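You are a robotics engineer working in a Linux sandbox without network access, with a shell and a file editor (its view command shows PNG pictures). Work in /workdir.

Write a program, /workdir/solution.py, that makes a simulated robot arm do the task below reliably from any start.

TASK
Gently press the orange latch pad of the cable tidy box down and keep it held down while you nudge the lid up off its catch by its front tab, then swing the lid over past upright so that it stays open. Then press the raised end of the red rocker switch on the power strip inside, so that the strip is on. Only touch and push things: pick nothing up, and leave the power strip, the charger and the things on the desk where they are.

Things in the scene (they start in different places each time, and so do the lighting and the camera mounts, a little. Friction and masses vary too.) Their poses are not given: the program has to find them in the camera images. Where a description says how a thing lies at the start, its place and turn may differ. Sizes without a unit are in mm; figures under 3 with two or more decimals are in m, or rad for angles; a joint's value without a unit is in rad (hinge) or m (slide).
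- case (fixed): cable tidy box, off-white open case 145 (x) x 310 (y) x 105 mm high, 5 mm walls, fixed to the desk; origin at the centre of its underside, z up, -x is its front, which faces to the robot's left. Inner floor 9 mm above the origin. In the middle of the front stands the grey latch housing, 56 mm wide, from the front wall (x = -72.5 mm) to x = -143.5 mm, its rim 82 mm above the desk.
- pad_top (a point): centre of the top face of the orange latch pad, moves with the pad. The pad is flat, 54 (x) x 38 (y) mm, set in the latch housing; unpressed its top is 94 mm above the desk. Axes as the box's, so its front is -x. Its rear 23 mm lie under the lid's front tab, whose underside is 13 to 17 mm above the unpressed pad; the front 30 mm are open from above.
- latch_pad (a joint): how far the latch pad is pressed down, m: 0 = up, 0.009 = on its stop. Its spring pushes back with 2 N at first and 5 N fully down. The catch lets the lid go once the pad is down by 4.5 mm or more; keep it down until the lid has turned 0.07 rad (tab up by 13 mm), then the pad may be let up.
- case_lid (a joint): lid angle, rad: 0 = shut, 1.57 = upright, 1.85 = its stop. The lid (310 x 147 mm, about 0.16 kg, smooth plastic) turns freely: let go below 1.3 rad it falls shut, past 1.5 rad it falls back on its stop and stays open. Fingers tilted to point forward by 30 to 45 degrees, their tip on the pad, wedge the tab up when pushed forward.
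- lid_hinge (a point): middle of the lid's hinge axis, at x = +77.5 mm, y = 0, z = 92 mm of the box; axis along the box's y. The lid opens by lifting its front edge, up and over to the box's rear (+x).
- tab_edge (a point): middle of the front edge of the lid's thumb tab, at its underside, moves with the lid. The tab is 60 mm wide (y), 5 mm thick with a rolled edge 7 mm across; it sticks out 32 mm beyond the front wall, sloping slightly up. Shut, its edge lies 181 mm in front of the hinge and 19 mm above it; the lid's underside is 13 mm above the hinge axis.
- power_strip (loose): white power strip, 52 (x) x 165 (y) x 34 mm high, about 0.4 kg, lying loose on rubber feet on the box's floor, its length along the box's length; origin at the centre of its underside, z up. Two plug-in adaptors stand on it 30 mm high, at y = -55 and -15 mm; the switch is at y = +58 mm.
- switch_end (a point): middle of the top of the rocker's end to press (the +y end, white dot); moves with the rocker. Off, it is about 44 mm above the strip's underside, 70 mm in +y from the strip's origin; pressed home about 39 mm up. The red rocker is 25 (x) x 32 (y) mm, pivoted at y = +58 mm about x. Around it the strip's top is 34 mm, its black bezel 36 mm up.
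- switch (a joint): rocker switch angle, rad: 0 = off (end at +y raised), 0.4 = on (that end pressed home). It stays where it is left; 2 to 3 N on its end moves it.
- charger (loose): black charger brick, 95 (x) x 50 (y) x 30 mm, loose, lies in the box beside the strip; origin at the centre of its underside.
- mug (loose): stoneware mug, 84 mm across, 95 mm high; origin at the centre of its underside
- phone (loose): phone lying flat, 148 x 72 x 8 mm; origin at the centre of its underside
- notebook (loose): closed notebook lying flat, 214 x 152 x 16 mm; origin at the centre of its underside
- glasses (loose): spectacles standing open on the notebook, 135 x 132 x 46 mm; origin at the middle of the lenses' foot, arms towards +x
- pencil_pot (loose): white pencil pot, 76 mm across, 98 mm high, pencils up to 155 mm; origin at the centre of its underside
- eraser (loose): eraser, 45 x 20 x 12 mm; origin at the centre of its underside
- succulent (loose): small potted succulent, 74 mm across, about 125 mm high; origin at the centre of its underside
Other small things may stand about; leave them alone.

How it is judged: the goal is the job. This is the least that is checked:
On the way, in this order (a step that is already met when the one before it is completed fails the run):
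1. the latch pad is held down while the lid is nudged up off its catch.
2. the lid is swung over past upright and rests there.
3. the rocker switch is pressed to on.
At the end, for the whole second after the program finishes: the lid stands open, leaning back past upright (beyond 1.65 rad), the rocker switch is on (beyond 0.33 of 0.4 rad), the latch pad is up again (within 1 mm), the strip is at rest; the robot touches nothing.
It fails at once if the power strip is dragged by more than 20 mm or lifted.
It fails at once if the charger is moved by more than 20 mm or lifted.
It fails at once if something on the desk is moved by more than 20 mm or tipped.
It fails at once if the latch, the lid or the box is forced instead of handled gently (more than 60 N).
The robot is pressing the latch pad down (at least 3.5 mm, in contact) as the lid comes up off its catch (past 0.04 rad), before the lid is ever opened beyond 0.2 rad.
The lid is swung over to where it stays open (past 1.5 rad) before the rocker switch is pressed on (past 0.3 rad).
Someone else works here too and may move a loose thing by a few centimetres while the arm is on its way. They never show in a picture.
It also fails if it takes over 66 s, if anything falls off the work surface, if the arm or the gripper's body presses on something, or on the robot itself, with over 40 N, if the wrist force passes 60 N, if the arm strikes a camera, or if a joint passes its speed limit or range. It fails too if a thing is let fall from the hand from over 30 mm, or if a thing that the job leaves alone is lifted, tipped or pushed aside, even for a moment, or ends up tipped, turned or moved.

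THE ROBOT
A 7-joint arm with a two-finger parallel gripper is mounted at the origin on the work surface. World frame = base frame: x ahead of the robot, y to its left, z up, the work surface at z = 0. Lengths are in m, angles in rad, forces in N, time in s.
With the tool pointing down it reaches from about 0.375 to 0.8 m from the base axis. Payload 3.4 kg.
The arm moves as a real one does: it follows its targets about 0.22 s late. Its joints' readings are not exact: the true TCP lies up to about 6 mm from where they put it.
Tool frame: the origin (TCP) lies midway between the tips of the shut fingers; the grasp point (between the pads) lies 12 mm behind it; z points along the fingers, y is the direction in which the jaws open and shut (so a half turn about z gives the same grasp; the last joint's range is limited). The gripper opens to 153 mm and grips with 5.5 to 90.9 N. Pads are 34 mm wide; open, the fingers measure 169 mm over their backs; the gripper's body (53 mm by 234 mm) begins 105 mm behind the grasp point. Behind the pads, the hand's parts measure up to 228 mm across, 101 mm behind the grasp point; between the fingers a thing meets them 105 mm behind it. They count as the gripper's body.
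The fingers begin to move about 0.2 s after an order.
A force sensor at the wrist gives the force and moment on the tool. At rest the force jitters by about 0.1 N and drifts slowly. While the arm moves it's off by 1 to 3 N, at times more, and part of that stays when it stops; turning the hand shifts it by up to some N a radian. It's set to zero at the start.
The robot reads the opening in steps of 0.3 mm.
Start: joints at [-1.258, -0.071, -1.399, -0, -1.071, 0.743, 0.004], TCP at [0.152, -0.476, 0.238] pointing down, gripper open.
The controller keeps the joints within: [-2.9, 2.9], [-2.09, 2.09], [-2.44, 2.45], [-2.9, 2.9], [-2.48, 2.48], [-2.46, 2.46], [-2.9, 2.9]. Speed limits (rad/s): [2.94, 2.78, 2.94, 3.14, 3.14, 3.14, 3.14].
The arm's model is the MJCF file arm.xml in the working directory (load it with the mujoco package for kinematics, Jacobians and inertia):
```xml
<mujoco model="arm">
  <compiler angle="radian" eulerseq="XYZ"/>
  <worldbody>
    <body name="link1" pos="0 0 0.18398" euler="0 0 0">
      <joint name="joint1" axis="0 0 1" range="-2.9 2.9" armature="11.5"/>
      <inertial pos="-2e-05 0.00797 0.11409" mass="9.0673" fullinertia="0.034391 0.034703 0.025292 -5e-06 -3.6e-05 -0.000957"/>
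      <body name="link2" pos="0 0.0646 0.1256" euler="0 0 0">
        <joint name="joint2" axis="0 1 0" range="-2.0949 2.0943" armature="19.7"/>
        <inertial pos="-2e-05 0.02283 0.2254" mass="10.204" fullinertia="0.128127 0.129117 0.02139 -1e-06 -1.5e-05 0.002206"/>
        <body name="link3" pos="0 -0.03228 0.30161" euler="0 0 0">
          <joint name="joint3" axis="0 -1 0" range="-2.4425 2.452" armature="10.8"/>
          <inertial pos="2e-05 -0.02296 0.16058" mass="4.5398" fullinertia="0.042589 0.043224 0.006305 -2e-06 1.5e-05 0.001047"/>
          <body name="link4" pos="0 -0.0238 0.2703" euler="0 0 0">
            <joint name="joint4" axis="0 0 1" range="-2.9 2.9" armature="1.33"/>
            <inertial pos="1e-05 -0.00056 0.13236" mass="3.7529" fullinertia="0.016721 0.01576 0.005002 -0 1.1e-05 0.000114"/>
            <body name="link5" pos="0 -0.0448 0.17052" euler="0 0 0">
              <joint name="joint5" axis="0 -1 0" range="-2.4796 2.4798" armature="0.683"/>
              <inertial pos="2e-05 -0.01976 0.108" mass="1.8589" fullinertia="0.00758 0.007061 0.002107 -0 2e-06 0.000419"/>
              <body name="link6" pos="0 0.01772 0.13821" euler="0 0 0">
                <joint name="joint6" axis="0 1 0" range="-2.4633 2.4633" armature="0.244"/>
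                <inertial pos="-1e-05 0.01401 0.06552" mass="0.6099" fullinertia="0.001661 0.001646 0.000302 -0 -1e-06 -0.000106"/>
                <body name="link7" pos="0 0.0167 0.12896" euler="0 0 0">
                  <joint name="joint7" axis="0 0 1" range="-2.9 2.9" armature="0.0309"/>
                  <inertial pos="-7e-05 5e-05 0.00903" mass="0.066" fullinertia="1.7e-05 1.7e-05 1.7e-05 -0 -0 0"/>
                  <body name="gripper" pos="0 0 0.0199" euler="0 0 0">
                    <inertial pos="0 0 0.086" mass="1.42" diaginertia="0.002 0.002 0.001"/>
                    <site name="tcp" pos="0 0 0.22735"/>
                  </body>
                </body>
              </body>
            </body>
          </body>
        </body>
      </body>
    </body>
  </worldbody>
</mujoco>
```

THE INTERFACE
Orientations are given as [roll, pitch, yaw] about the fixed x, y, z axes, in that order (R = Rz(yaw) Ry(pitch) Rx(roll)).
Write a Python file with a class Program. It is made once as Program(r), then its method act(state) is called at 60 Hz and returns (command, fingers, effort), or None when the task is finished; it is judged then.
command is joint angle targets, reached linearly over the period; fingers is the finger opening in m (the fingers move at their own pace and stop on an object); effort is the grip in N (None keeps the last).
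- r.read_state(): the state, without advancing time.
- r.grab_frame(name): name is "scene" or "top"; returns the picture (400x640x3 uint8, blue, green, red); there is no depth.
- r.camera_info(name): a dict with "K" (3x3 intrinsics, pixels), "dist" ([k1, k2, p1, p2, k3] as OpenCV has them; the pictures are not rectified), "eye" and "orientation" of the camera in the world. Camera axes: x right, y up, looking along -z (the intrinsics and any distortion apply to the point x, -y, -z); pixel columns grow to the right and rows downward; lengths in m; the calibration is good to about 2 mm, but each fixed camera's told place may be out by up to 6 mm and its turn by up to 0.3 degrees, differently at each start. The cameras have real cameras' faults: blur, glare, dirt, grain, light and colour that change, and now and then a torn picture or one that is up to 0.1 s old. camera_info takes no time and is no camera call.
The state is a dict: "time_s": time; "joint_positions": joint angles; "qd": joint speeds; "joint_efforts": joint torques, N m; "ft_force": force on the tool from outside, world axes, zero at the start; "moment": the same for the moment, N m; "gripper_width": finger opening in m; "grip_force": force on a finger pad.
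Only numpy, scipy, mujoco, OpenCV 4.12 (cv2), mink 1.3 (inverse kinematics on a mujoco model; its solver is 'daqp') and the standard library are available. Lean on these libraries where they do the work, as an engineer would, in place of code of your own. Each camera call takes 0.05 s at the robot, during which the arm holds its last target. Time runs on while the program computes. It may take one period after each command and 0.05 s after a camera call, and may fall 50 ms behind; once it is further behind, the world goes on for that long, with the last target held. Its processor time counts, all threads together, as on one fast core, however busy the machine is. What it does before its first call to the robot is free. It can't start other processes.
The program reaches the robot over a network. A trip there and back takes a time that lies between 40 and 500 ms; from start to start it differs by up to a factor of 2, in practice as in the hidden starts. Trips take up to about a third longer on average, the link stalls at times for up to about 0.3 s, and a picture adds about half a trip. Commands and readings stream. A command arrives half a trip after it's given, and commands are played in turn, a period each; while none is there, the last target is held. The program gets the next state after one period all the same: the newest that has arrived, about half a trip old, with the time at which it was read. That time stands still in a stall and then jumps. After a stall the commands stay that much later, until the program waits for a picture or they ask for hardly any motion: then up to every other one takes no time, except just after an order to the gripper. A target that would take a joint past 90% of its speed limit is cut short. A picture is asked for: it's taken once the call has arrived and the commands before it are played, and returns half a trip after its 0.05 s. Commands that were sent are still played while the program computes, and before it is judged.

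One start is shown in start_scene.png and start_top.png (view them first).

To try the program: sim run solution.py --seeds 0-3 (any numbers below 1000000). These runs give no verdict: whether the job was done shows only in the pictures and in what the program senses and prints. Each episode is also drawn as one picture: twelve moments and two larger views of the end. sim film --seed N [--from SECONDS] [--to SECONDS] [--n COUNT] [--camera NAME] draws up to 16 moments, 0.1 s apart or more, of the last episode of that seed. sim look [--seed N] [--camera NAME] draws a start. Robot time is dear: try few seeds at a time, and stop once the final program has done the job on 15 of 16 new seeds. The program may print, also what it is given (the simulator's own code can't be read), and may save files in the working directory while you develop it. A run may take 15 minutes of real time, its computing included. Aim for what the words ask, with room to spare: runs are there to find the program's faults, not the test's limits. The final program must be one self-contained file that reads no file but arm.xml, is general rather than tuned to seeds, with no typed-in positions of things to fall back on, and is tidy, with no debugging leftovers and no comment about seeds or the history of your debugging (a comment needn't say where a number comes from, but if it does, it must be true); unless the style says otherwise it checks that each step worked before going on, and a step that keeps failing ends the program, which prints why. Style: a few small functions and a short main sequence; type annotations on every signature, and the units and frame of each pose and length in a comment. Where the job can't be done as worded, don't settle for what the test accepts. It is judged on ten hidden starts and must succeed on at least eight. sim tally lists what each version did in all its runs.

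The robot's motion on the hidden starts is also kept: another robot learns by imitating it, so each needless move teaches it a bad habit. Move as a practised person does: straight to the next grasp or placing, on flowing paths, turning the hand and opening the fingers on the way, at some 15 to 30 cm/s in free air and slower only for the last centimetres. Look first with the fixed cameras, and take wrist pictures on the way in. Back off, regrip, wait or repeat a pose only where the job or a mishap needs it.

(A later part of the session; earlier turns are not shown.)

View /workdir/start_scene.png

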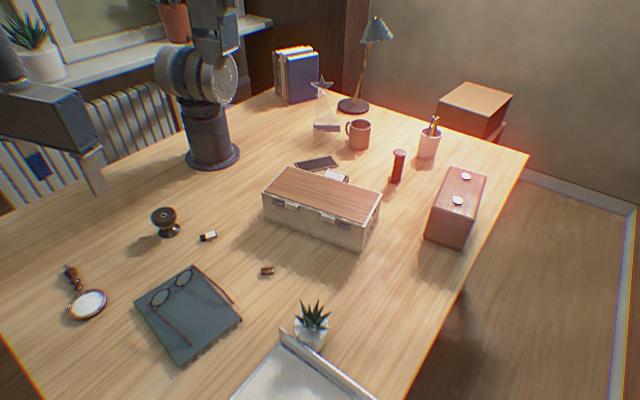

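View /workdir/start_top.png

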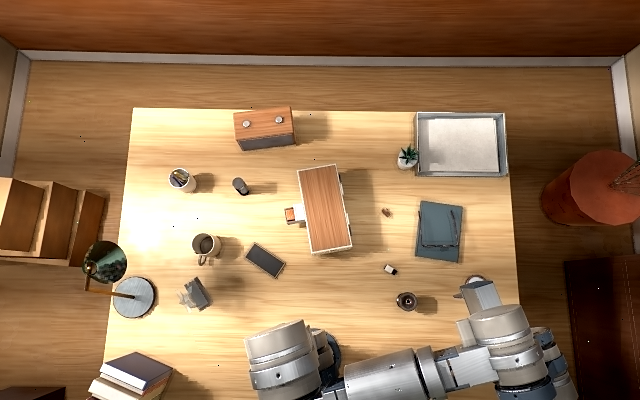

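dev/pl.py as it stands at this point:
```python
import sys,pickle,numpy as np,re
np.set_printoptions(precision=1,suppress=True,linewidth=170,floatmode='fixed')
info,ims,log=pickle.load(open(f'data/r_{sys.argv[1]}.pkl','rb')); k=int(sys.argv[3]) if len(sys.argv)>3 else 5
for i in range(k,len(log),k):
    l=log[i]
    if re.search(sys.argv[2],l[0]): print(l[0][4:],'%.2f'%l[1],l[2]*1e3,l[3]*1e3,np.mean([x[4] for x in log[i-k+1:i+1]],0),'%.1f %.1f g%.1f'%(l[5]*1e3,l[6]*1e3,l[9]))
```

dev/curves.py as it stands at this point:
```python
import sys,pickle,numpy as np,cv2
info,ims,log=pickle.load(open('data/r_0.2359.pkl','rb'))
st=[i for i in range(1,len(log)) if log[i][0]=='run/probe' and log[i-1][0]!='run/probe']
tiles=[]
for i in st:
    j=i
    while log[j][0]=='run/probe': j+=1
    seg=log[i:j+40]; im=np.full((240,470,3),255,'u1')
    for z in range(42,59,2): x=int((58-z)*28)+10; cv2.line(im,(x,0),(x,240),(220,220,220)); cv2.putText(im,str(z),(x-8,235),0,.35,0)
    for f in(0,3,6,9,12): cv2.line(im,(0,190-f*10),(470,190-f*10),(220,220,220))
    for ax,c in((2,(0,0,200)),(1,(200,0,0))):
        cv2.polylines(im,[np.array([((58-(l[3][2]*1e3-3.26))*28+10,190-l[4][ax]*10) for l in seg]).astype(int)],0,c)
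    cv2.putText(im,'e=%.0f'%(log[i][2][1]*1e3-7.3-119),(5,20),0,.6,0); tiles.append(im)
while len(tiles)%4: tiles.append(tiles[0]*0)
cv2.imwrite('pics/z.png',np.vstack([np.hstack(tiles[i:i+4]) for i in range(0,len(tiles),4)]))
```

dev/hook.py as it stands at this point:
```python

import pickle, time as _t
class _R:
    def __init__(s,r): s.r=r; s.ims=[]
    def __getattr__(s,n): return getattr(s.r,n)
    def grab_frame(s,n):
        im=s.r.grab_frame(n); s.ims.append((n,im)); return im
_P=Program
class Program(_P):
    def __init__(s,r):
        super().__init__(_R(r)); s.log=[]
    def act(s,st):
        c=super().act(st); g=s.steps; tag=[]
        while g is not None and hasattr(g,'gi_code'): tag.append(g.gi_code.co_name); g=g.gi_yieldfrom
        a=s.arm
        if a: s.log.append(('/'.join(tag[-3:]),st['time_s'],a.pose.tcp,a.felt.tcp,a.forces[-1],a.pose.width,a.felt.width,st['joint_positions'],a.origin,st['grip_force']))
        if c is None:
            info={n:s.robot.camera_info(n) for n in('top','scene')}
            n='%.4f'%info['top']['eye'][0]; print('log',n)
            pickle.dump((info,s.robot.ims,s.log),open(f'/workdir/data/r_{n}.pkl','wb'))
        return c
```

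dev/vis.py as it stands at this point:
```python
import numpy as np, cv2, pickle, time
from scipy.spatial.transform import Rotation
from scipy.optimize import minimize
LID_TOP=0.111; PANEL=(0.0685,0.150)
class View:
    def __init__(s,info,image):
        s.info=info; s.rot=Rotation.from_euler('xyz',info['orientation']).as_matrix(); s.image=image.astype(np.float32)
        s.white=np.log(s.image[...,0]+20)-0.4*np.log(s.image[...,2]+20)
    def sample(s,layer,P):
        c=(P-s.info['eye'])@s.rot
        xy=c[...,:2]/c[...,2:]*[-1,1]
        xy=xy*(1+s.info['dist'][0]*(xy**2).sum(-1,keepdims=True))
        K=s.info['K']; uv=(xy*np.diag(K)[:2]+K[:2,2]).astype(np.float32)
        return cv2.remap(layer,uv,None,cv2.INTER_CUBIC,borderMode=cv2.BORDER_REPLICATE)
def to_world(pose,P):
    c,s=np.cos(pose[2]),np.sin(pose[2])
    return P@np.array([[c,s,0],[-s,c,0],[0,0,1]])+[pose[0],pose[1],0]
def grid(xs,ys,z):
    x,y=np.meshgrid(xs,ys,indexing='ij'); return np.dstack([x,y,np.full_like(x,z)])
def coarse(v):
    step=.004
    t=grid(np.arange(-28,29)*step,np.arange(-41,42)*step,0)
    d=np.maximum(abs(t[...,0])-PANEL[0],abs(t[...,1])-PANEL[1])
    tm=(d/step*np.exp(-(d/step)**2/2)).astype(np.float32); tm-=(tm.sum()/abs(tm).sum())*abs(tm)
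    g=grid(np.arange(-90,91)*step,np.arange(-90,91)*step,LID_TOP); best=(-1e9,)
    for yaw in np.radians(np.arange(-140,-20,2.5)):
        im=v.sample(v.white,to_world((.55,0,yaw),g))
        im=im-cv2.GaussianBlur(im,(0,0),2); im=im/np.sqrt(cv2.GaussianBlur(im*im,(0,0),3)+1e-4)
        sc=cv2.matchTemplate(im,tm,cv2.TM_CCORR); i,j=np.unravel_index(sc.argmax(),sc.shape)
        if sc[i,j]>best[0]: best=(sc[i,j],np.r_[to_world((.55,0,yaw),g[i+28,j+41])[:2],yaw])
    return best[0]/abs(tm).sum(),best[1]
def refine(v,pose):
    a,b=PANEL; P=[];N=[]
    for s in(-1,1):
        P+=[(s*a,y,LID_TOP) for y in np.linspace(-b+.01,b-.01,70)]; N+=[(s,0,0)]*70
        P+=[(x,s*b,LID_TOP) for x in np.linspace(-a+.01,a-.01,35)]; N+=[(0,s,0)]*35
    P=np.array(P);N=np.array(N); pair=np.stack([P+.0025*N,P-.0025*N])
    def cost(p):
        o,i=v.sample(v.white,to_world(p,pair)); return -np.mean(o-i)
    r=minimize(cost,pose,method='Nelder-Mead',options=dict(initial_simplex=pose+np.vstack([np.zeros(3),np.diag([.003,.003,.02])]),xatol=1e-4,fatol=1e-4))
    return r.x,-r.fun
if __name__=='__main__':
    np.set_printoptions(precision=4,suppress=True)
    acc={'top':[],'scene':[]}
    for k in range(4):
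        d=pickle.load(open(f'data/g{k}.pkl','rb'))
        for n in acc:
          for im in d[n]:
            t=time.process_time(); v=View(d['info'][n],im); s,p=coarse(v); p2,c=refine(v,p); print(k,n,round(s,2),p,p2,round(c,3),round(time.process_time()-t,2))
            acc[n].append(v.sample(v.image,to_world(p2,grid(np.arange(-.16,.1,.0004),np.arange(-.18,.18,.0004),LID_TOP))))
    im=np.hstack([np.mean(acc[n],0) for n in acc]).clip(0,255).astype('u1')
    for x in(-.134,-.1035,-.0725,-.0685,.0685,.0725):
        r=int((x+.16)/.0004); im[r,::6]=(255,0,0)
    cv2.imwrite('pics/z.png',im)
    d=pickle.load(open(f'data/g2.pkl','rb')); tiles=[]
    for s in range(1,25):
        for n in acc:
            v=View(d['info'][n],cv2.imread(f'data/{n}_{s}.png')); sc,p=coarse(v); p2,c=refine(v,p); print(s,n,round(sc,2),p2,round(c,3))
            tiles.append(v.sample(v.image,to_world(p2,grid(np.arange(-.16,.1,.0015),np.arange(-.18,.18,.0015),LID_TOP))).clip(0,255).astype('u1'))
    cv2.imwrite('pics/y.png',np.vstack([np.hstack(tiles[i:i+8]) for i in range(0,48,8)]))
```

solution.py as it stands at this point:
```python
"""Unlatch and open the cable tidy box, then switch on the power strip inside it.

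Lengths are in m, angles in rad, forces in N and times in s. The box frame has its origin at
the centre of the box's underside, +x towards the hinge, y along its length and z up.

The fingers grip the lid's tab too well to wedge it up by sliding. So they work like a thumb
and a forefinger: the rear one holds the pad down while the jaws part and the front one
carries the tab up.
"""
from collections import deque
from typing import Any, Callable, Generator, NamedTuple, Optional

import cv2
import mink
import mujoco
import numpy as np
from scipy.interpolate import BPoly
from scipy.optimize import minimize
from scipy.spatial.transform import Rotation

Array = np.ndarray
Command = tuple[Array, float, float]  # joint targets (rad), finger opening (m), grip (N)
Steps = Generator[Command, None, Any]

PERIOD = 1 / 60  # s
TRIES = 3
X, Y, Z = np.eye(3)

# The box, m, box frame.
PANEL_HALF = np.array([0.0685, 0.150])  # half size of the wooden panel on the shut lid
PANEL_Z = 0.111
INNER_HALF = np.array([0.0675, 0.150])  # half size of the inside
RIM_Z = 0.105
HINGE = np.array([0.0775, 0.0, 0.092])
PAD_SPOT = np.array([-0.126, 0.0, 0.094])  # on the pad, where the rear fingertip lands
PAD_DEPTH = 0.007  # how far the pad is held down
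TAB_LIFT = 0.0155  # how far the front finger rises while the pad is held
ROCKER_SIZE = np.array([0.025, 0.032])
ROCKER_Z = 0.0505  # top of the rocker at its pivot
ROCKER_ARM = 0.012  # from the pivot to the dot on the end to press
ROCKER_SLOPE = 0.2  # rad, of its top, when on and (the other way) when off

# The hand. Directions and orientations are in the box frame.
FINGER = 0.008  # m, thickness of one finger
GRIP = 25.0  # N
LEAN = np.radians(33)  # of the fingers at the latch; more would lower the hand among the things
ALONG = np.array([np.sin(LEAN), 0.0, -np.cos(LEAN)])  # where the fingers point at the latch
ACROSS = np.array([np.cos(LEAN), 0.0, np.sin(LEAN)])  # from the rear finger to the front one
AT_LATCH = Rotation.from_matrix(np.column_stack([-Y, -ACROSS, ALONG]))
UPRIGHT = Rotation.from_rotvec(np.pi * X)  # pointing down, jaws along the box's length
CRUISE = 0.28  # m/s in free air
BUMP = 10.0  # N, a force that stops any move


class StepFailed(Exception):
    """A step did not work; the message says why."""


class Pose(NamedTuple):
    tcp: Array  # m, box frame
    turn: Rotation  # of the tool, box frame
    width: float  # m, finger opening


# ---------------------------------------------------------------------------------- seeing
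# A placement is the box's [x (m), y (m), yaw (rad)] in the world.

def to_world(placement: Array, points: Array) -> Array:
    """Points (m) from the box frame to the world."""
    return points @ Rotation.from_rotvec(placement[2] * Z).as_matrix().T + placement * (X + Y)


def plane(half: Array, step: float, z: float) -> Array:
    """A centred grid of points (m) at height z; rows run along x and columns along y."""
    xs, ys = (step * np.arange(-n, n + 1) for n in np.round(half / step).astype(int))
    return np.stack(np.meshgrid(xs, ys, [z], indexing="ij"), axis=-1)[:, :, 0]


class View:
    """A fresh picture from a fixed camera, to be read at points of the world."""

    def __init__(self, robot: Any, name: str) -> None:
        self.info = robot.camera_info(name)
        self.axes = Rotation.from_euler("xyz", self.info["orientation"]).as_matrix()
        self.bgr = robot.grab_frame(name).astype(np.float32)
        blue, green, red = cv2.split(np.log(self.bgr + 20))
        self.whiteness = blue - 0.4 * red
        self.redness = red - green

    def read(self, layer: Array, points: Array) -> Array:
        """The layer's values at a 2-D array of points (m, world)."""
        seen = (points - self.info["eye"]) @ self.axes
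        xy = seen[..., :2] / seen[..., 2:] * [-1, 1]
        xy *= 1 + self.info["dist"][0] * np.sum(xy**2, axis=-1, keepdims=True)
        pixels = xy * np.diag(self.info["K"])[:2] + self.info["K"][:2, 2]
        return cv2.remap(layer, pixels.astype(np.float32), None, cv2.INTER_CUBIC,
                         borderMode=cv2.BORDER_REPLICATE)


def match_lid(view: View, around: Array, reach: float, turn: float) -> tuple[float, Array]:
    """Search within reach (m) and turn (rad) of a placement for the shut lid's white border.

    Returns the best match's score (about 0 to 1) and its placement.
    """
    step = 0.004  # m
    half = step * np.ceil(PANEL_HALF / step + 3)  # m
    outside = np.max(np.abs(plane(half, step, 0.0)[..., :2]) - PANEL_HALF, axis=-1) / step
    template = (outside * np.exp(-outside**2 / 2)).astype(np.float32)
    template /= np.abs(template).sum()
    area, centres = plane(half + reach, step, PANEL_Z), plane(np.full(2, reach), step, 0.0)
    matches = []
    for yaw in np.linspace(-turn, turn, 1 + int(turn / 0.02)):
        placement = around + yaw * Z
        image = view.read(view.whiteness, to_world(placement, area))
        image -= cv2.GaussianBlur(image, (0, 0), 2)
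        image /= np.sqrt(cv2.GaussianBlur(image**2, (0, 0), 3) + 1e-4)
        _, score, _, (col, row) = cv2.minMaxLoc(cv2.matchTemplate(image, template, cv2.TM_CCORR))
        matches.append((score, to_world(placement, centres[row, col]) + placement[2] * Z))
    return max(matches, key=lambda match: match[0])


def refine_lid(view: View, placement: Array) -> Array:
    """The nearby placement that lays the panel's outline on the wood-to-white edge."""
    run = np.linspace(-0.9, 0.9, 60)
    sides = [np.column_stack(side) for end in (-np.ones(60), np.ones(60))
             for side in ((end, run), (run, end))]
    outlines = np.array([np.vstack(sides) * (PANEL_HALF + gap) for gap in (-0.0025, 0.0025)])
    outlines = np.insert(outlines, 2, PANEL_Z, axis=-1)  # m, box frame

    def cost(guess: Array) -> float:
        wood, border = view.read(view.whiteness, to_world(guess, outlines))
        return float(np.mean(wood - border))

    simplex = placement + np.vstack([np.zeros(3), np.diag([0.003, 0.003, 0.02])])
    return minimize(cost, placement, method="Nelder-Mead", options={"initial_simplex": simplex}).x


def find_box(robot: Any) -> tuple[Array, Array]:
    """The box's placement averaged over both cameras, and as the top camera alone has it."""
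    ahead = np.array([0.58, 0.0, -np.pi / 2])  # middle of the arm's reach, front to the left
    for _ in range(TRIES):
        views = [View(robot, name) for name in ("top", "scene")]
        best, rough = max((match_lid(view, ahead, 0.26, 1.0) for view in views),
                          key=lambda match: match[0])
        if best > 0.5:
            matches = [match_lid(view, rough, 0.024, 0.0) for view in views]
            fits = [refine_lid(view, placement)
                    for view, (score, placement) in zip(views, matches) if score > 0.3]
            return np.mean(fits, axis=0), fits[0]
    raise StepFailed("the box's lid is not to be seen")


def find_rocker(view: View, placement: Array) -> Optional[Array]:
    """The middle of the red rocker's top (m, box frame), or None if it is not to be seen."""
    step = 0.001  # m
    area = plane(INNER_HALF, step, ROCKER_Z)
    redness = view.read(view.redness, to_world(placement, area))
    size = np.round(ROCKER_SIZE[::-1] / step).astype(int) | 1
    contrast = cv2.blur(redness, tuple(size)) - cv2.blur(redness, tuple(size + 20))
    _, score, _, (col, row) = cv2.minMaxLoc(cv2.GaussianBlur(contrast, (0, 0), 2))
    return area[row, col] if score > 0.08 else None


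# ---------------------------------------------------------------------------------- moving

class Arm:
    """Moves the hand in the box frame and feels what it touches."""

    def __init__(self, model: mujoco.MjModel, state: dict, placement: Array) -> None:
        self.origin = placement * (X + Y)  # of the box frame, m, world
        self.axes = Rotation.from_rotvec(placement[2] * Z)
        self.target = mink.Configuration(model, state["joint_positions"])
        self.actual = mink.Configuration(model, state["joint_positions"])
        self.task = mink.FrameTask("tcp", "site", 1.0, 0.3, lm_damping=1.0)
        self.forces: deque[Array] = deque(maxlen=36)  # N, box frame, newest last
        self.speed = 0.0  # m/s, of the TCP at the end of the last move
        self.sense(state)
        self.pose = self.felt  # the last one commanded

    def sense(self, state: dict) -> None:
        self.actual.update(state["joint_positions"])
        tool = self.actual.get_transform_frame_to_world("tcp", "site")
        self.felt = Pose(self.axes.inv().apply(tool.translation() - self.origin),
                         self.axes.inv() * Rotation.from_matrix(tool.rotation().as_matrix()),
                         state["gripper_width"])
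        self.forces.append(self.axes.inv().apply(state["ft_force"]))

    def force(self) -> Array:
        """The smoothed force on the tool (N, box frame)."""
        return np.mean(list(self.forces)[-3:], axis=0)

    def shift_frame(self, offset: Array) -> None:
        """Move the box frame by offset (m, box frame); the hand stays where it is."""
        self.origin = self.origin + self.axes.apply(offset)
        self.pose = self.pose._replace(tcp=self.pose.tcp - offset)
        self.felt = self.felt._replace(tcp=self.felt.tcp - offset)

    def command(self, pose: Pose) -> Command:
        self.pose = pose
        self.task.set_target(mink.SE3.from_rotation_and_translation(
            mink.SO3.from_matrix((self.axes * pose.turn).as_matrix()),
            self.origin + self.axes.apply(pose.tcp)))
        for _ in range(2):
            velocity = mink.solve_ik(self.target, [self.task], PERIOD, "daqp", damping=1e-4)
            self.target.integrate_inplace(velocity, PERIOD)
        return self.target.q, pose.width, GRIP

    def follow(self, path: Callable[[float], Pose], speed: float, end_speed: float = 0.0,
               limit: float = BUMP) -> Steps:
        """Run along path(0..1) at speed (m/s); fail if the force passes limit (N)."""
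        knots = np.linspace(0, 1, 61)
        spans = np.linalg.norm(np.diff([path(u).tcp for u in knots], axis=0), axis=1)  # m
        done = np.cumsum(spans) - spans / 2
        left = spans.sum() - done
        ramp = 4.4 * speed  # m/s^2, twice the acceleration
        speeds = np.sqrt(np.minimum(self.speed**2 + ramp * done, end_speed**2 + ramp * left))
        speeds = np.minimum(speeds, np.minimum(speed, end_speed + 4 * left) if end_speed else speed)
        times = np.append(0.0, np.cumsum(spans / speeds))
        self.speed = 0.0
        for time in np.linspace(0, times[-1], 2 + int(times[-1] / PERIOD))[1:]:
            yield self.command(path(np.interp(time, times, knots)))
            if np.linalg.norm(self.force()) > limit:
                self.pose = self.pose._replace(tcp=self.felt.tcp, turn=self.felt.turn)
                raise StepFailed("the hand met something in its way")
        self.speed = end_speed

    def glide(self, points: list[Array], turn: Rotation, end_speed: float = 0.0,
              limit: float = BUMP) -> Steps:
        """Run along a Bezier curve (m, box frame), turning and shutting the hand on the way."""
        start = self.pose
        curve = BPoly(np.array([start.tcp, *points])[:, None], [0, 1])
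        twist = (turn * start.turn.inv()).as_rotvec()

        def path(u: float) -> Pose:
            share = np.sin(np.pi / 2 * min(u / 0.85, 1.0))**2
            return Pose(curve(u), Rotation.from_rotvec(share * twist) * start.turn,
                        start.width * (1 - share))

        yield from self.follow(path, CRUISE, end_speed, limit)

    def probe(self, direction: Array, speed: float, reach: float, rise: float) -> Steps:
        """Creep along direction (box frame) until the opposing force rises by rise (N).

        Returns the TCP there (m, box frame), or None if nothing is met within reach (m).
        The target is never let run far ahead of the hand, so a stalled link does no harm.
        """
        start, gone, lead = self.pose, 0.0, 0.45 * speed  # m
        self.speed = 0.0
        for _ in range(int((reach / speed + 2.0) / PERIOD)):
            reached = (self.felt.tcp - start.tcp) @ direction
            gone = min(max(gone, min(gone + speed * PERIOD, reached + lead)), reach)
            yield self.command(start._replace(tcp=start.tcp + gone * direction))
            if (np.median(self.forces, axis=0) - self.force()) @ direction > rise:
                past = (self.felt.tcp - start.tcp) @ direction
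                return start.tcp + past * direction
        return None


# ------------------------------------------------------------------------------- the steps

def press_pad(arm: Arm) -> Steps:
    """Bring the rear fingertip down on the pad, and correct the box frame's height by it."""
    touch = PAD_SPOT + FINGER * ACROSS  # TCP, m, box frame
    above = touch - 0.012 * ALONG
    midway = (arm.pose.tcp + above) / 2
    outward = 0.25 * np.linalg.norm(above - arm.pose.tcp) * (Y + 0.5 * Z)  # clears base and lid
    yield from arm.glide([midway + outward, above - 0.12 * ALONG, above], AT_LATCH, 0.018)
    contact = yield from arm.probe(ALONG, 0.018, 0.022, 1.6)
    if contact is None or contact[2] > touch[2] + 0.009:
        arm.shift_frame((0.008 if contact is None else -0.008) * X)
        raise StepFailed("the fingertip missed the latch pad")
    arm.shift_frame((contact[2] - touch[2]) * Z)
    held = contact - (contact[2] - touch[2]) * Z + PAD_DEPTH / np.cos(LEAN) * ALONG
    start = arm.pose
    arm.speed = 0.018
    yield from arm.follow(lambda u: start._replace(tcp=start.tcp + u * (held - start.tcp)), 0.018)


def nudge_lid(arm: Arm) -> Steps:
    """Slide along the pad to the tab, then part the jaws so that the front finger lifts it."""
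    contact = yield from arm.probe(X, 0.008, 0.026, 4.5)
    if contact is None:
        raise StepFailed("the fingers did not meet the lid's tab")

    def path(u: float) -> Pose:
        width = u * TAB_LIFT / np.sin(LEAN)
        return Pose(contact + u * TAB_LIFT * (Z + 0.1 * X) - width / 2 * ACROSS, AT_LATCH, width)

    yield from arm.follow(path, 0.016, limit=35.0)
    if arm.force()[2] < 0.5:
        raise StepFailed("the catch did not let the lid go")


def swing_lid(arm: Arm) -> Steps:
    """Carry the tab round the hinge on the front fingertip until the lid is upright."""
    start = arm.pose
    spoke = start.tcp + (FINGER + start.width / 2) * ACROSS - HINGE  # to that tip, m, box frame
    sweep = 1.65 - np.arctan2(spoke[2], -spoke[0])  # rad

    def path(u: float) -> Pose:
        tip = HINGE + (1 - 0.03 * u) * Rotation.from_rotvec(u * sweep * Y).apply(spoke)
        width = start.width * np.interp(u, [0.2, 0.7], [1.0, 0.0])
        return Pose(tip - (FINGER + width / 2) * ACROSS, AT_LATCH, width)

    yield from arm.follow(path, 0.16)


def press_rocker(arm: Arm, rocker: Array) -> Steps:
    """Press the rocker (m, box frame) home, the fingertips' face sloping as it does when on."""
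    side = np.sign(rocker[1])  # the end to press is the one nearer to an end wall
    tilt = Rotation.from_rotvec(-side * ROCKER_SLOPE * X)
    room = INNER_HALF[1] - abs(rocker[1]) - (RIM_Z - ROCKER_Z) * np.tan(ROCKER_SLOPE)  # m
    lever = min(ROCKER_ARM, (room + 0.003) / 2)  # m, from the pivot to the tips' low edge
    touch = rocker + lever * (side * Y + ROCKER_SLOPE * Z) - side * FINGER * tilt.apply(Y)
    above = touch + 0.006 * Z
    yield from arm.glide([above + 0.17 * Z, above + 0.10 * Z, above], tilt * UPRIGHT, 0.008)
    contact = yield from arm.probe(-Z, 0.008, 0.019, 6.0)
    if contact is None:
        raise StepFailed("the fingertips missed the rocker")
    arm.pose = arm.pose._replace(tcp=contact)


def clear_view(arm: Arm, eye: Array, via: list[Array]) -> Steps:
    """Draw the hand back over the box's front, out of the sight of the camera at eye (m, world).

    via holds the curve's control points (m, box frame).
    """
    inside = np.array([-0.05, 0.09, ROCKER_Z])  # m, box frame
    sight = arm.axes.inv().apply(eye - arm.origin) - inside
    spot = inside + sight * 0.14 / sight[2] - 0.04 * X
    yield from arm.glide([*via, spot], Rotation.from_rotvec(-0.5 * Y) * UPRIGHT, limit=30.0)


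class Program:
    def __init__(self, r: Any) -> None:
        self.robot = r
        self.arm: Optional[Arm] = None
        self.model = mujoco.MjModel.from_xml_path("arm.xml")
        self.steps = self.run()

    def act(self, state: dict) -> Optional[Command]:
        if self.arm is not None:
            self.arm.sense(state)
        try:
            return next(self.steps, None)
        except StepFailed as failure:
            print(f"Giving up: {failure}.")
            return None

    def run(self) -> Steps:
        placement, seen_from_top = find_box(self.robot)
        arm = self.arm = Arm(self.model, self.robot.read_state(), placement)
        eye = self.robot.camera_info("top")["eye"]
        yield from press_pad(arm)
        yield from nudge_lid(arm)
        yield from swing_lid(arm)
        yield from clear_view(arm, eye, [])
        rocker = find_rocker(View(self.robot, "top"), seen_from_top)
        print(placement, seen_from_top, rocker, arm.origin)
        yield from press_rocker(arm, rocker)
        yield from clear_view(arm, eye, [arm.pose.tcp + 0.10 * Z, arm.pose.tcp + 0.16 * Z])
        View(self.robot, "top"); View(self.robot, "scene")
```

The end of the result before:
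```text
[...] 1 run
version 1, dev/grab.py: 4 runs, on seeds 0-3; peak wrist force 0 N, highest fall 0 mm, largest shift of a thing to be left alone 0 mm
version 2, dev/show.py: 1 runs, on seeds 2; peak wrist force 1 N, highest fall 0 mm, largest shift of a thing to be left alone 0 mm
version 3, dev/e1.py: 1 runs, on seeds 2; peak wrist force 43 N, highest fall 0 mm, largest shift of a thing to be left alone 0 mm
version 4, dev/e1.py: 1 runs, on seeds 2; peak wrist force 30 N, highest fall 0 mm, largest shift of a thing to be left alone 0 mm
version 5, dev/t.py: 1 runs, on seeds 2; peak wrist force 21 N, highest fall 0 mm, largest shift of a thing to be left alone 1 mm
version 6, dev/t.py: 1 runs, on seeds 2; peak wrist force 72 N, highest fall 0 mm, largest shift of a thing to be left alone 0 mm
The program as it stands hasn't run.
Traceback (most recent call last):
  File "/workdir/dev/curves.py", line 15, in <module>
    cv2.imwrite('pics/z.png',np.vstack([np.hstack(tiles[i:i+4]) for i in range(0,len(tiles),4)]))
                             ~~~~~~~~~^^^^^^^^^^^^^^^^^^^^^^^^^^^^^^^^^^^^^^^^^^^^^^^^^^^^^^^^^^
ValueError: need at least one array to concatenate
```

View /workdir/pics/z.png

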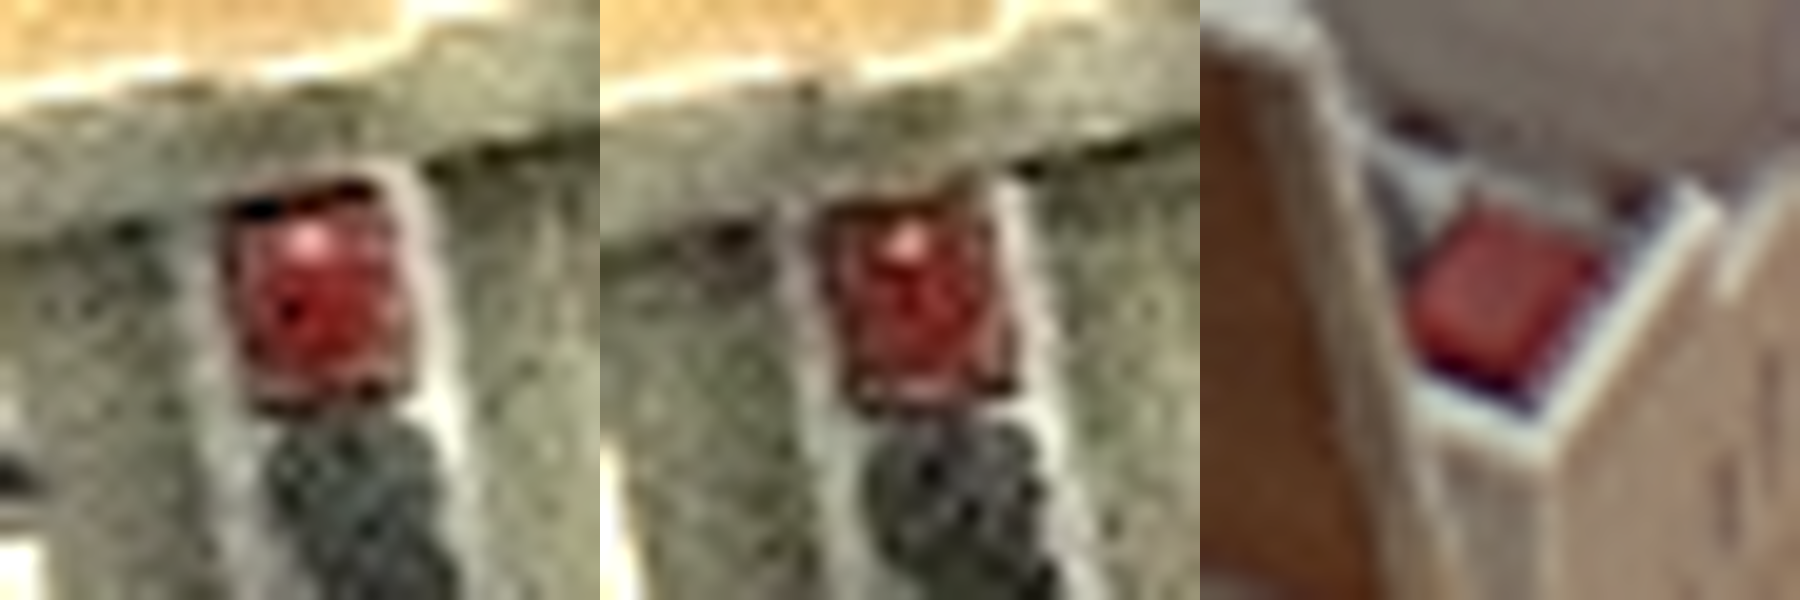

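```bash
cd /workdir; python dev/pl.py 0.2359 . 1 | tail -12
```

```text
glide/follow 13.79 [ -4.0 140.3  69.2] [ -1.8 133.7 104.7] [ 1.2 -1.0 -1.0] 0.0 0.5 g0.0
glide/follow 13.81 [ -4.0 140.3  68.6] [ -1.6 134.3 102.2] [ 0.6 -0.9 -0.5] 0.0 0.5 g0.0
glide/follow 13.82 [ -4.0 140.3  68.0] [ -1.5 134.8  99.9] [ 1.2 -0.7 -1.1] 0.0 0.5 g0.0
glide/follow 13.84 [ -4.0 140.3  67.4] [ -1.4 135.3  97.7] [ 0.8 -0.6 -0.8] 0.0 0.5 g0.0
glide/follow 13.86 [ -4.0 140.3  66.7] [ -1.4 135.9  95.6] [ 0.8 -0.5 -1.4] 0.0 0.5 g0.0
glide/follow 13.86 [ -4.0 140.3  66.1] [ -1.4 135.9  95.6] [ 0.8 -0.5 -1.4] 0.0 0.5 g0.0
glide/follow 13.87 [ -4.0 140.3  65.5] [ -1.4 136.1  94.6] [ 0.3 -0.6 -1.3] 0.0 0.5 g0.0
glide/follow 13.88 [ -4.0 140.3  64.9] [ -1.5 136.7  92.8] [-0.1 -0.6 -0.7] 0.0 0.5 g0.0
glide/follow 13.90 [ -4.0 140.3  64.5] [ -1.7 137.2  91.0] [ 0.0 -0.1 -0.3] 0.0 0.5 g0.0
glide/follow 13.93 [ -4.0 140.3  64.2] [ -2.1 138.1  87.8] [ 1.3 -6.6  6.8] 0.0 0.5 g3.7
glide/follow 13.95 [ -4.0 140.3  63.9] [ -2.4 138.3  86.2] [  1.9 -10.5  10.3] 0.0 0.5 g5.3
 13.97 [ -2.9 138.3  83.9] [ -2.9 138.3  83.9] [  1.6 -11.6  10.1] 0.0 0.5 g5.5
```

```bash
cd /workdir; python - <<'E'
s=open('solution.py').read()
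s=s[:s.index("        yield from press_rocker(arm, rocker)")]+'''        for i in range(20): yield arm.command(arm.pose)
        View(self.robot,"top"); print('still',arm.felt.tcp,arm.felt.turn.as_rotvec().tolist())
        p=np.array([rocker[0],.126,.064])
        yield from arm.glide([p+.17*Z,p+.1*Z,p],UPRIGHT,.008)
        for i in range(20): yield arm.command(arm.pose)
        c=yield from arm.probe(Y,.008,.025,2.); print('wall vertical',c); arm.pose=arm.pose._replace(tcp=c)
        arm.shift_frame((c[1]+.00825-.150)*Y)
        T=lambda s:Rotation.from_rotvec(-s*.2*X)
        p=np.array([rocker[0],.122,.060])
        yield from arm.glide([p],UPRIGHT,.008,30)
        yield from arm.follow(lambda u:Pose(p-u*.002*Y,T(u)*UPRIGHT,0.),.003)
        for i in range(20): yield arm.command(arm.pose)
        c=yield from arm.probe(Y,.008,.025,2.); print('wall tilted',c); arm.pose=arm.pose._replace(tcp=c)
        yield from arm.glide([p],arm.pose.turn,.008,30)
        so=1
        for s,e in [(1,10),(1,10),(-1,-10),(1,5),(1,12),(-1,-14),(1,14),(-1,-18),(1,2),(1,10)]:
            p=np.array([rocker[0],.118+e*1e-3,.060])-s*FINGER*T(s).apply(Y)
            a=arm.pose.tcp*[1,1,0]+.060*Z
            yield from arm.glide([a+.001*Z],arm.pose.turn,0,30)
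            yield from arm.follow(lambda u:Pose(a+u*(p-a),T(so+(s-so)*u)*UPRIGHT,0.),.03); so=s
            for i in range(20): yield arm.command(arm.pose)
            c=yield from arm.probe(-Z,.008,.019,8.)
            if c is not None: arm.pose=arm.pose._replace(tcp=c)
        yield from arm.glide([arm.pose.tcp+.05*Z],arm.pose.turn,0,30)
'''+open('dev/hook.py').read()
open('dev/t.py','w').write(s)
E
sim run dev/t.py --seeds 2; sed -i "s/-3.26//; s/'e=%.0f'%(log\[i\]\[2\]\[1\]\*1e3-7.3-119)/'c=%.0f'%(log[i][2][1]*1e3-118)/; s/^for i in st:/for i in st[2:]:/" dev/curves.py; python dev/curves.py
```

View /workdir/pics/z.png

```text
seed 2: ran (25.72 s, 0.33 s of it while the program computed)
  peaks (forces smoothed over 0.04 s; joint_speed as a share of its limit): {'wrist_N': 22.5, 'joint_speed': 0.86}
  printed:
    [ 0.48563839 -0.07725767 -1.44518496] [ 0.49043563 -0.07846054 -1.44526232] [-0.004   0.119   0.0505] [ 0.48563839 -0.07725767 -0.00085437]
    still [-0.09372342  0.05857875  0.19122446] [-3.0429367438036397, 0.0035425711168716946, -0.7771020553425441]
    wall vertical [-0.004       0.13499003  0.064     ]
    wall tilted [-0.004       0.13224674  0.06      ]
    Giving up: the hand met something in its way.
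    log 0.2359
seed 2 drawn, picture: /workdir/pics/film_10_2.png
1 run
```

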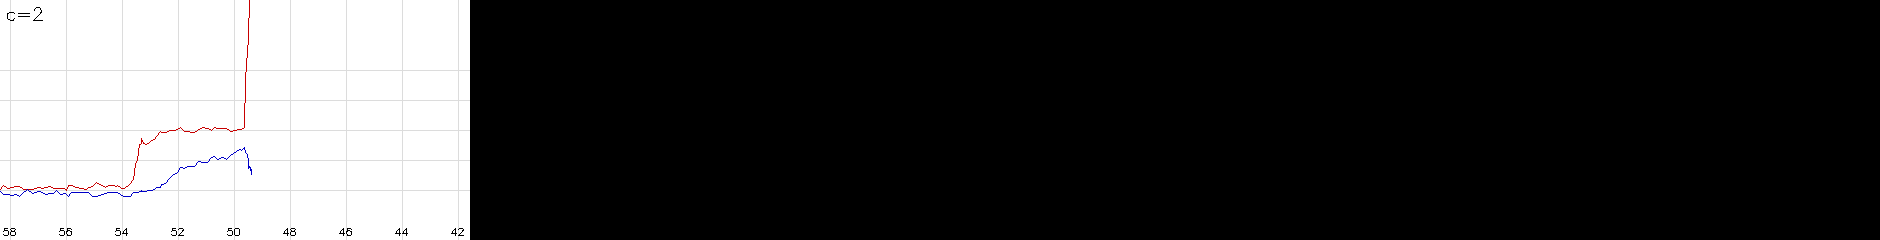

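```bash
cd /workdir; cp data/r_0.2359.pkl data/probe.pkl; cat > dev/fing.py <<'E'
import sys,pickle; sys.path.insert(0,'.')
from solution import *
class Fake:
    def __init__(s,info,im): s.i=info; s.im=im
    def camera_info(s,n): return s.i[n]
    def grab_frame(s,n): return s.im
def V(info,e): return View(Fake(info,e[1]),e[0])
if __name__=='__main__':
    info,ims,log=pickle.load(open('data/probe.pkl','rb'))
    v=V(info,ims[3]); pl=np.array([ 0.48563839,-0.07725767,-1.44518496]); top=np.array([ 0.49043563,-0.07846054,-1.44526232])
    tcp=np.array([-0.09372342,0.05857875,0.19122446]); R=Rotation.from_rotvec([-3.0429367438036397, 0.0035425711168716946, -0.7771020553425441])
    zs,ys=np.meshgrid(np.arange(-.2,.03,.00025),np.arange(-.14,.14,.00025),indexing='ij')
    P=tcp+np.dstack([0*zs+.017,-ys,zs])@R.as_matrix().T
    im=v.read(v.bgr,to_world(top,P)).clip(0,255).astype('u1')
    im[::4,560]=(0,0,255); im[800,::4]=(0,0,255)
    for y in(-8,8): im[::8,560+y*4]=(0,255,0)
    cv2.imwrite('pics/z.png',im)
E
python dev/fing.py
```

View /workdir/pics/z.png

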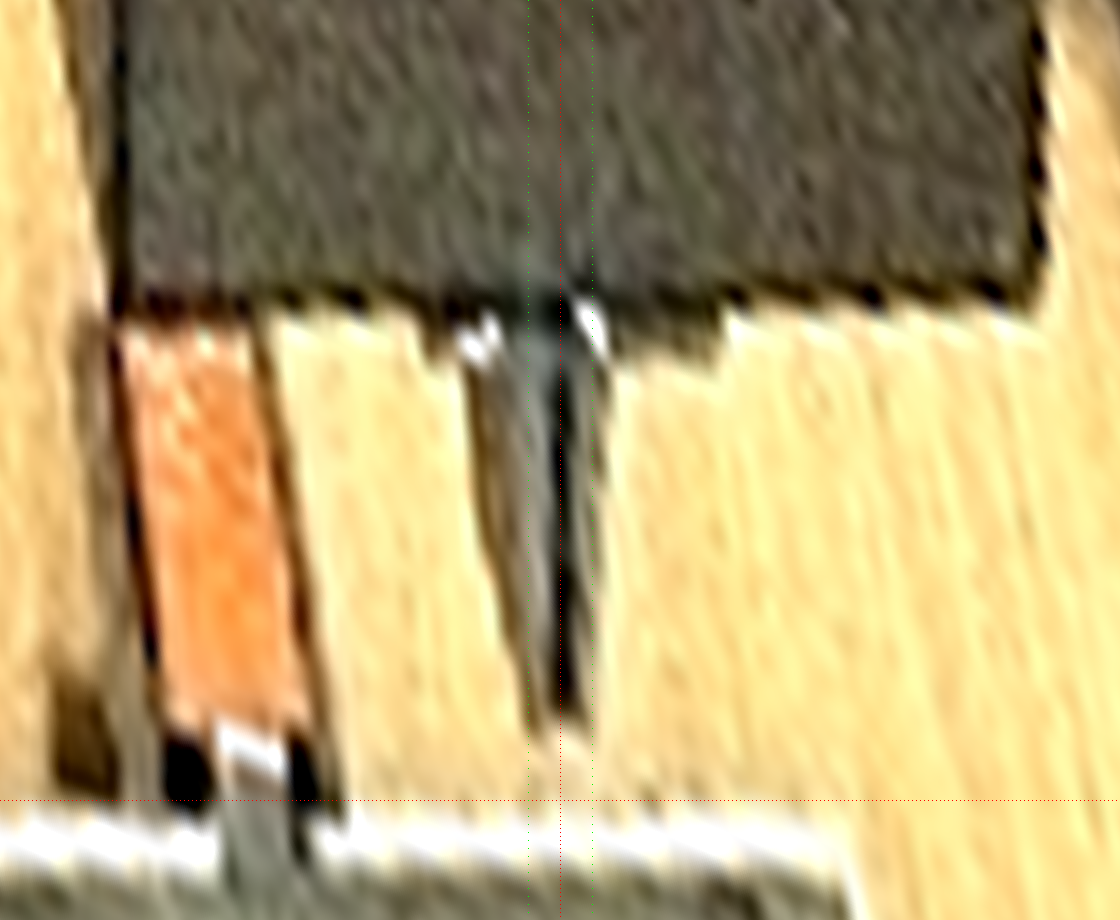

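```bash
cd /workdir; python - <<'E'
s=open('solution.py').read()
def rep(a,b):
    global s
    assert s.count(a)==1,a
    s=s.replace(a,b)
rep('''TAB_LIFT = 0.0155  # how far the front finger rises while the pad is held
''','''TAB_MEETS = -0.102  # x of the TCP when the fingers, holding the pad down, meet the tab
TAB_LIFT = 0.016  # how far the front finger rises while the pad is held
''')
rep('''FINGER = 0.008  # m, thickness of one finger
''','''FINGER = 0.008  # m, thickness of one finger at its tip
FINGER_TAPER = 0.05  # rad, at which its back widens from there
FINGER_SIDE = 0.017  # m, half its width
''')
rep('''        self.redness = red - green
''','''        self.redness = red - green
        self.brightness = green
''')
rep('''        self.bgr = robot.grab_frame(name).astype(np.float32)
        blue, green, red = cv2.split(np.log(self.bgr + 20))
''','''        blue, green, red = cv2.split(np.log(robot.grab_frame(name).astype(np.float32) + 20))
''')
a=s.index('def refine_lid'); b=s.index('def find_box')
s=s[:a]+'''def lid_contrast(view: View, placement: Array, angle: float) -> float:
    """How much whiter the border is than the wood, taking the lid to be at angle (rad)."""
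    run, end = np.linspace(-0.9, 0.9, 60), np.ones(60)
    outline = np.hstack([(end, run), (-end, run), (run, end), (run, -end)]).T
    rings = np.array([outline * (PANEL_HALF + gap) for gap in (-0.0025, 0.0025)])
    rings = np.insert(rings, 2, PANEL_Z, axis=-1)  # m, box frame
    rings = HINGE + (rings - HINGE) @ Rotation.from_rotvec(angle * Y).as_matrix().T
    wood, border = view.read(view.whiteness, to_world(placement, rings))
    return float(np.mean(border - wood))


def refine_lid(view: View, placement: Array) -> Array:
    """The nearby placement that best fits the shut lid's outline."""
    simplex = placement + np.vstack([np.zeros(3), np.diag([0.003, 0.003, 0.02])])
    return minimize(lambda guess: -lid_contrast(view, guess, 0.0), placement,
                    method="Nelder-Mead", options={"initial_simplex": simplex}).x


'''+s[b:]
rep('''def find_box(robot: Any) -> tuple[Array, Array]:
    """The box's placement averaged over both cameras, and as the top camera alone has it."""''','''def find_box(robot: Any) -> dict[str, Array]:
    """The box's placement as each camera has it; one that sees it badly borrows the other's."""''')
a=s.index('        views = [View(robot, name)'); b=s.index('    raise StepFailed("the box\'s lid is not')
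s=s[:a]+'''        views = {name: View(robot, name) for name in ("top", "scene")}
        found = {name: match_lid(view, ahead, 0.26, 1.0) for name, view in views.items()}
        clearest = max(found, key=lambda name: found[name][0])
        if found[clearest][0] > 0.5:
            best = refine_lid(views[clearest], found[clearest][1])
            near = {name: match_lid(view, best, 0.024, 0.0) for name, view in views.items()}
            return {name: refine_lid(views[name], placement) if score > 0.3 else best
                    for name, (score, placement) in near.items()}
'''+s[b:]
rep('''def find_rocker(''','''def find_lid_angle(view: View, placement: Array) -> float:
    """The angle (rad) at which the lid rests: shut, or somewhere from near upright to its stop."""
    angles = [0.0, *np.arange(1.3, 1.95, 0.01)]
    return max(angles, key=lambda angle: lid_contrast(view, placement, angle))


def find_hand_offset(view: View, placement: Array, hand: Pose) -> float:
    """How much further along the box's y (m) the dark seam between the shut fingers is seen
    than the joints have it; 0 if it does not show."""
    step = 0.0005  # m
    strip = plane(np.array([0.028, 0.024]), step, 0.0)
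    on_side = hand.turn.apply([FINGER_SIDE, 0.0, -0.045])  # m, from the TCP, box frame
    points = hand.tcp + on_side + strip[..., :1] * hand.turn.apply(Z) + strip[..., 1:2] * Y
    profile = np.mean(view.read(view.brightness, to_world(placement, points)), axis=0)
    gap = round(0.005 / step)
    left, middle, right = profile[:-2 * gap], profile[gap:-gap], profile[2 * gap:]
    depth = (left + right) / 2 - middle - 0.25 * np.abs(left - right)
    return float(strip[0, gap + np.argmax(depth), 1]) if depth.max() > 0.08 else 0.0


def find_rocker(''')
a=s.index('        knots = np.linspace'); b=s.index('        done = np.cumsum')
s=s[:a]+'''        knots = np.linspace(0, 1, 61)
        tcps, turns, _ = zip(*map(path, knots))
        turns = Rotation.concatenate(turns)
        spans = np.hypot(np.linalg.norm(np.diff(tcps, axis=0), axis=1),  # m, turning included
                         0.13 * (turns[1:] * turns[:-1].inv()).magnitude())
'''+s[b:]
a=s.index('    def probe('); 
s=s[:a]+'''    def probe(self, direction: Array, speed: float, reach: float, rise: float,
              base: Optional[Array] = None) -> Steps:
        """Creep along direction (box frame) until the opposing force has risen by rise (N)
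        over base (N, box frame; by default the force of a moment before).

        Returns the TCP there (m, box frame), or None if nothing is met within reach (m).
        The target never runs far ahead of the hand, so a stalled link does no harm.
        """
        start, gone, lead = self.pose, 0.0, 0.45 * speed  # gone and lead in m
        self.speed = 0.0
        for _ in range(int((reach / speed + 2.0) / PERIOD)):
            reached = (self.felt.tcp - start.tcp) @ direction
            before = np.median(self.forces, axis=0) if base is None else base
            if (before - self.force()) @ direction > rise:
                self.forces = deque([self.force()], self.forces.maxlen)
                return start.tcp + reached * direction
            gone = np.clip(reached + lead, gone, min(gone + speed * PERIOD, reach))
            yield self.command(start._replace(tcp=start.tcp + gone * direction))
        return None

    def settle(self) -> Steps:
        """Hold the target until the hand has caught up with it."""
        for _ in range(int(1.5 / PERIOD)):
            yield self.command(self.pose)
            if np.linalg.norm(self.felt.tcp - self.pose.tcp) < 0.003:
                return


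# ------------------------------------------------------------------------------- the steps

def press_pad(arm: Arm) -> Steps:
    """Bring the rear fingertip down on the pad, and correct the box frame's height by it."""
    touch = PAD_SPOT + FINGER * ACROSS  # TCP, m, box frame
    above = touch - 0.012 * ALONG
    bow = 0.25 * np.linalg.norm(above - arm.pose.tcp) * (Y + 0.5 * Z)  # m, clears base and lid
    curve = [(arm.pose.tcp + above) / 2 + bow, above - 0.12 * ALONG, above]
    yield from arm.glide(curve, AT_LATCH, end_speed=0.018)
    contact = yield from arm.probe(ALONG, 0.018, 0.026, 1.6)
    if contact is None or abs(contact[2] - touch[2]) > 0.009:
        on_tab = contact is not None and contact[2] > touch[2]
        arm.shift_frame((-0.008 if on_tab else 0.008) * X)
        raise StepFailed("the fingertip missed the latch pad")
    rest = contact + PAD_DEPTH / np.cos(LEAN) * ALONG - arm.pose.tcp  # m, still to be commanded
    arm.shift_frame((contact[2] - touch[2]) * Z)
    start, arm.speed = arm.pose, 0.018
    yield from arm.follow(lambda u: start._replace(tcp=start.tcp + u * rest), 0.018)


def nudge_lid(arm: Arm) -> Steps:
    """Slide along the pad to the tab, then part the jaws so that the front finger lifts it."""
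    contact = yield from arm.probe(X, 0.007, 0.026, 3.0)
    if contact is None:
        raise StepFailed("the fingers did not meet the lid's tab")
    error = np.clip(contact[0] - TAB_MEETS, -0.01, 0.01) * X  # m, of the box frame
    arm.shift_frame(error)

    def path(u: float) -> Pose:
        width = u * TAB_LIFT / np.sin(LEAN)
        front = contact - error + u * TAB_LIFT * (Z + 0.07 * X)
        return Pose(front - width / 2 * ACROSS, AT_LATCH, width)

    yield from arm.follow(path, 0.016, limit=35.0)
    if arm.force()[2] < 0.5:  # the pad pushes up, a lid that is still caught pulls down
        raise StepFailed("the catch did not let the lid go")


def swing_lid(arm: Arm) -> Steps:
    """Carry the tab round the hinge on the front fingertip until the lid is past upright."""
    start = arm.pose
    spoke = start.tcp + (FINGER + start.width / 2) * ACROSS - HINGE  # to that tip, m, box frame
    sweep = 1.76 - np.arctan2(spoke[2], -spoke[0])  # rad; the lid is 0.1 short of the spoke

    def path(u: float) -> Pose:
        tip = HINGE + (1 - 0.03 * u) * Rotation.from_rotvec(u * sweep * Y).apply(spoke)
        width = start.width * np.interp(u, [0.2, 0.7], [1.0, 0.0])
        return Pose(tip - (FINGER + width / 2) * ACROSS, AT_LATCH, width)

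    yield from arm.follow(path, 0.16, limit=15.0)


def clear_view(arm: Arm, eye: Array, via: list[Array]) -> Steps:
    """Hold the hand over the box's front, where the camera at eye (m, world) sees both the
    inside and the fingers' sides; via holds control points (m, box frame) of the way there."""
    inside = np.array([-0.05, 0.09, ROCKER_Z])  # m, box frame
    sight = arm.axes.inv().apply(eye - arm.origin) - inside
    spot = inside + sight * 0.14 / sight[2] - 0.02 * X
    lean = Rotation.from_euler("yx", [np.arctan2(sight[0], sight[2]) - 0.55,
                                      np.arctan2(-sight[1], sight[2])])
    yield from arm.glide([*via, spot], lean * UPRIGHT, limit=35.0)


def press_rocker(arm: Arm, rocker: Array) -> Steps:
    """Press the end of the rocker (m, box frame) until it stops, and return how far it gave (m).

    The hand tilts so that the fingertips' face slopes as the rocker does when it is on.
    """
    outward = np.sign(rocker[1]) * Y  # the end to press is the one nearer to an end wall
    tilt = Rotation.from_rotvec(ROCKER_SLOPE * np.cross(Z, outward))
    room = INNER_HALF[1] - abs(rocker[1]) - (RIM_Z - ROCKER_Z) * (ROCKER_SLOPE + FINGER_TAPER)
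    lever = np.clip((room + 0.004) / 2, 0.007, ROCKER_ARM)  # m, from the pivot to the tips' edge
    touch = rocker + lever * (outward + ROCKER_SLOPE * Z) - FINGER * tilt.apply(outward)
    above = touch + 0.005 * Z
    curve = [above + 0.17 * Z - 0.02 * outward, above + 0.10 * Z - 0.01 * outward, above]
    yield from arm.glide(curve, tilt * UPRIGHT, end_speed=0.01)
    first = yield from arm.probe(-Z, 0.01, 0.014, 1.8)
    if first is None:
        raise StepFailed("the fingertips missed the rocker")
    last = yield from arm.probe(-Z, 0.006, 0.006, 13.0, base=np.zeros(3))
    if last is None:
        raise StepFailed("the rocker came to no stop")
    arm.pose = arm.pose._replace(tcp=last)
    print('press', rocker, lever, touch[2], first[2], last[2], 'e', (first[2]-last[2])/.4, arm.force())
    return first[2] - last[2]


class Program:
    def __init__(self, r: Any) -> None:
        self.robot = r
        self.arm: Optional[Arm] = None
        self.model = mujoco.MjModel.from_xml_path("arm.xml")
        self.steps = self.run()

    def act(self, state: dict) -> Optional[Command]:
        if self.arm is not None:
            self.arm.sense(state)
        try:
            return next(self.steps, None)
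        except StepFailed as failure:
            print(f"Giving up: {failure}.")
            return None

    def run(self) -> Steps:
        seen = find_box(self.robot)
        placement = np.mean(list(seen.values()), axis=0)
        arm = self.arm = Arm(self.model, self.robot.read_state(), placement)
        eye = self.robot.camera_info("top")["eye"]
        yield from press_pad(arm)
        yield from nudge_lid(arm)
        yield from swing_lid(arm)
        yield from clear_view(arm, eye, [])
        angle = find_lid_angle(View(self.robot, "scene"), seen["scene"])
        yield from arm.settle()
        view = View(self.robot, "top")
        rocker = find_rocker(view, seen["top"])
        dy = find_hand_offset(view, seen["top"], arm.pose)
        self.extra = (seen, arm.pose.tcp, arm.pose.turn.as_quat())
        print(placement, 'diff', arm.axes.inv().apply((seen["top"] - seen["scene"]) * [1,1,0]), 'shift', arm.axes.inv().apply(arm.origin - placement * [1,1,0]), 'lid', angle, 'dy', dy)
        arm.shift_frame(-dy * Y)
        yield from press_rocker(arm, rocker)
        yield from arm.glide([arm.pose.tcp + 0.09 * Z - 0.02 * np.sign(rocker[1]) * Y], arm.pose.turn, limit=35.0)
'''
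open('solution.py','w').write(s)
h=open('dev/hook.py').read().replace("s.robot.ims,s.log)","s.robot.ims,s.log,getattr(s,'extra',None))").replace("import pickle,","np.set_printoptions(precision=4,suppress=True)\nimport pickle,")
open('dev/hook.py','w').write(h)
E
sed -i 's/info,ims,log=/info,ims,log,*_=/' dev/pl.py; rm data/r_*; cat solution.py dev/hook.py > dev/t.py; sim run dev/t.py --seeds 9-11
```

```text
seed 9: ran (19.02 s, 0.3 s of it while the program computed)
  peaks (forces smoothed over 0.04 s; joint_speed as a share of its limit): {'wrist_N': 28.89, 'joint_speed': 0.68}
  printed:
    [ 0.5282 -0.1576 -1.0322] diff [0.0085 0.0089 0.    ] shift [ 0.0034 -0.     -0.0009] lid 1.8400000000000005 dy 0.004
    press [ 0.004  -0.004   0.0505] 0.012 0.05448935464636049 0.0492402664502084 0.049133096307512 e 0.00026792535674100004 [-2.3794 -4.5012 13.6741]
    log 0.2348
seed 10: ran (20.36 s, 0.23 s of it while the program computed)
  peaks (forces smoothed over 0.04 s; joint_speed as a share of its limit): {'wrist_N': 20.24, 'joint_speed': 0.59}
  printed:
    [ 0.5669 -0.108  -1.4119] diff [ 0.0047 -0.003   0.    ] shift [ 0.0051 -0.     -0.0008] lid 1.8400000000000005 dy 0.001
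    press [-0.004   0.12    0.0505] 0.0101875 0.05412685464636049 0.055037897972300104 0.048969175664763304 e 0.015171805768842 [-0.1372  3.8669 13.1885]
    log 0.2613
seed 11: stopped at 13.32 s: the program stopped with an error, or used up its computing time (13.32 s, 0.3 s of it while the program computed)
  peaks (forces smoothed over 0.04 s; joint_speed as a share of its limit): {'wrist_N': 21.33, 'joint_speed': 0.41}
  printed:
    Traceback (most recent call last):
      File "/workdir/dev/t.py", line 432, in act
        c=super().act(st); g=s.steps; tag=[]
      File "/workdir/dev/t.py", line 395, in act
        return next(self.steps, None)
      File "/workdir/dev/t.py", line 417, in run
        yield from press_rocker(arm, rocker)
      File "/workdir/dev/t.py", line 365, in press_rocker
        outward = np.sign(rocker[1]) * Y  # the end to press is the one nearer to an end wall
                          ~~~~~~^^^
    TypeError: 'NoneType' object is not subscriptable
    [ 0.5822 -0.1764 -1.0793] diff [-0.004  -0.0029  0.    ] shift [ 0.0024 -0.     -0.0008] lid 1.8400000000000005 dy -0.0025
seed 9 drawn, picture: /workdir/pics/film_13_9.png
seed 10 drawn, picture: /workdir/pics/film_13_10.png
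seed 11 drawn, picture: /workdir/pics/film_13_11.png
3 run
```

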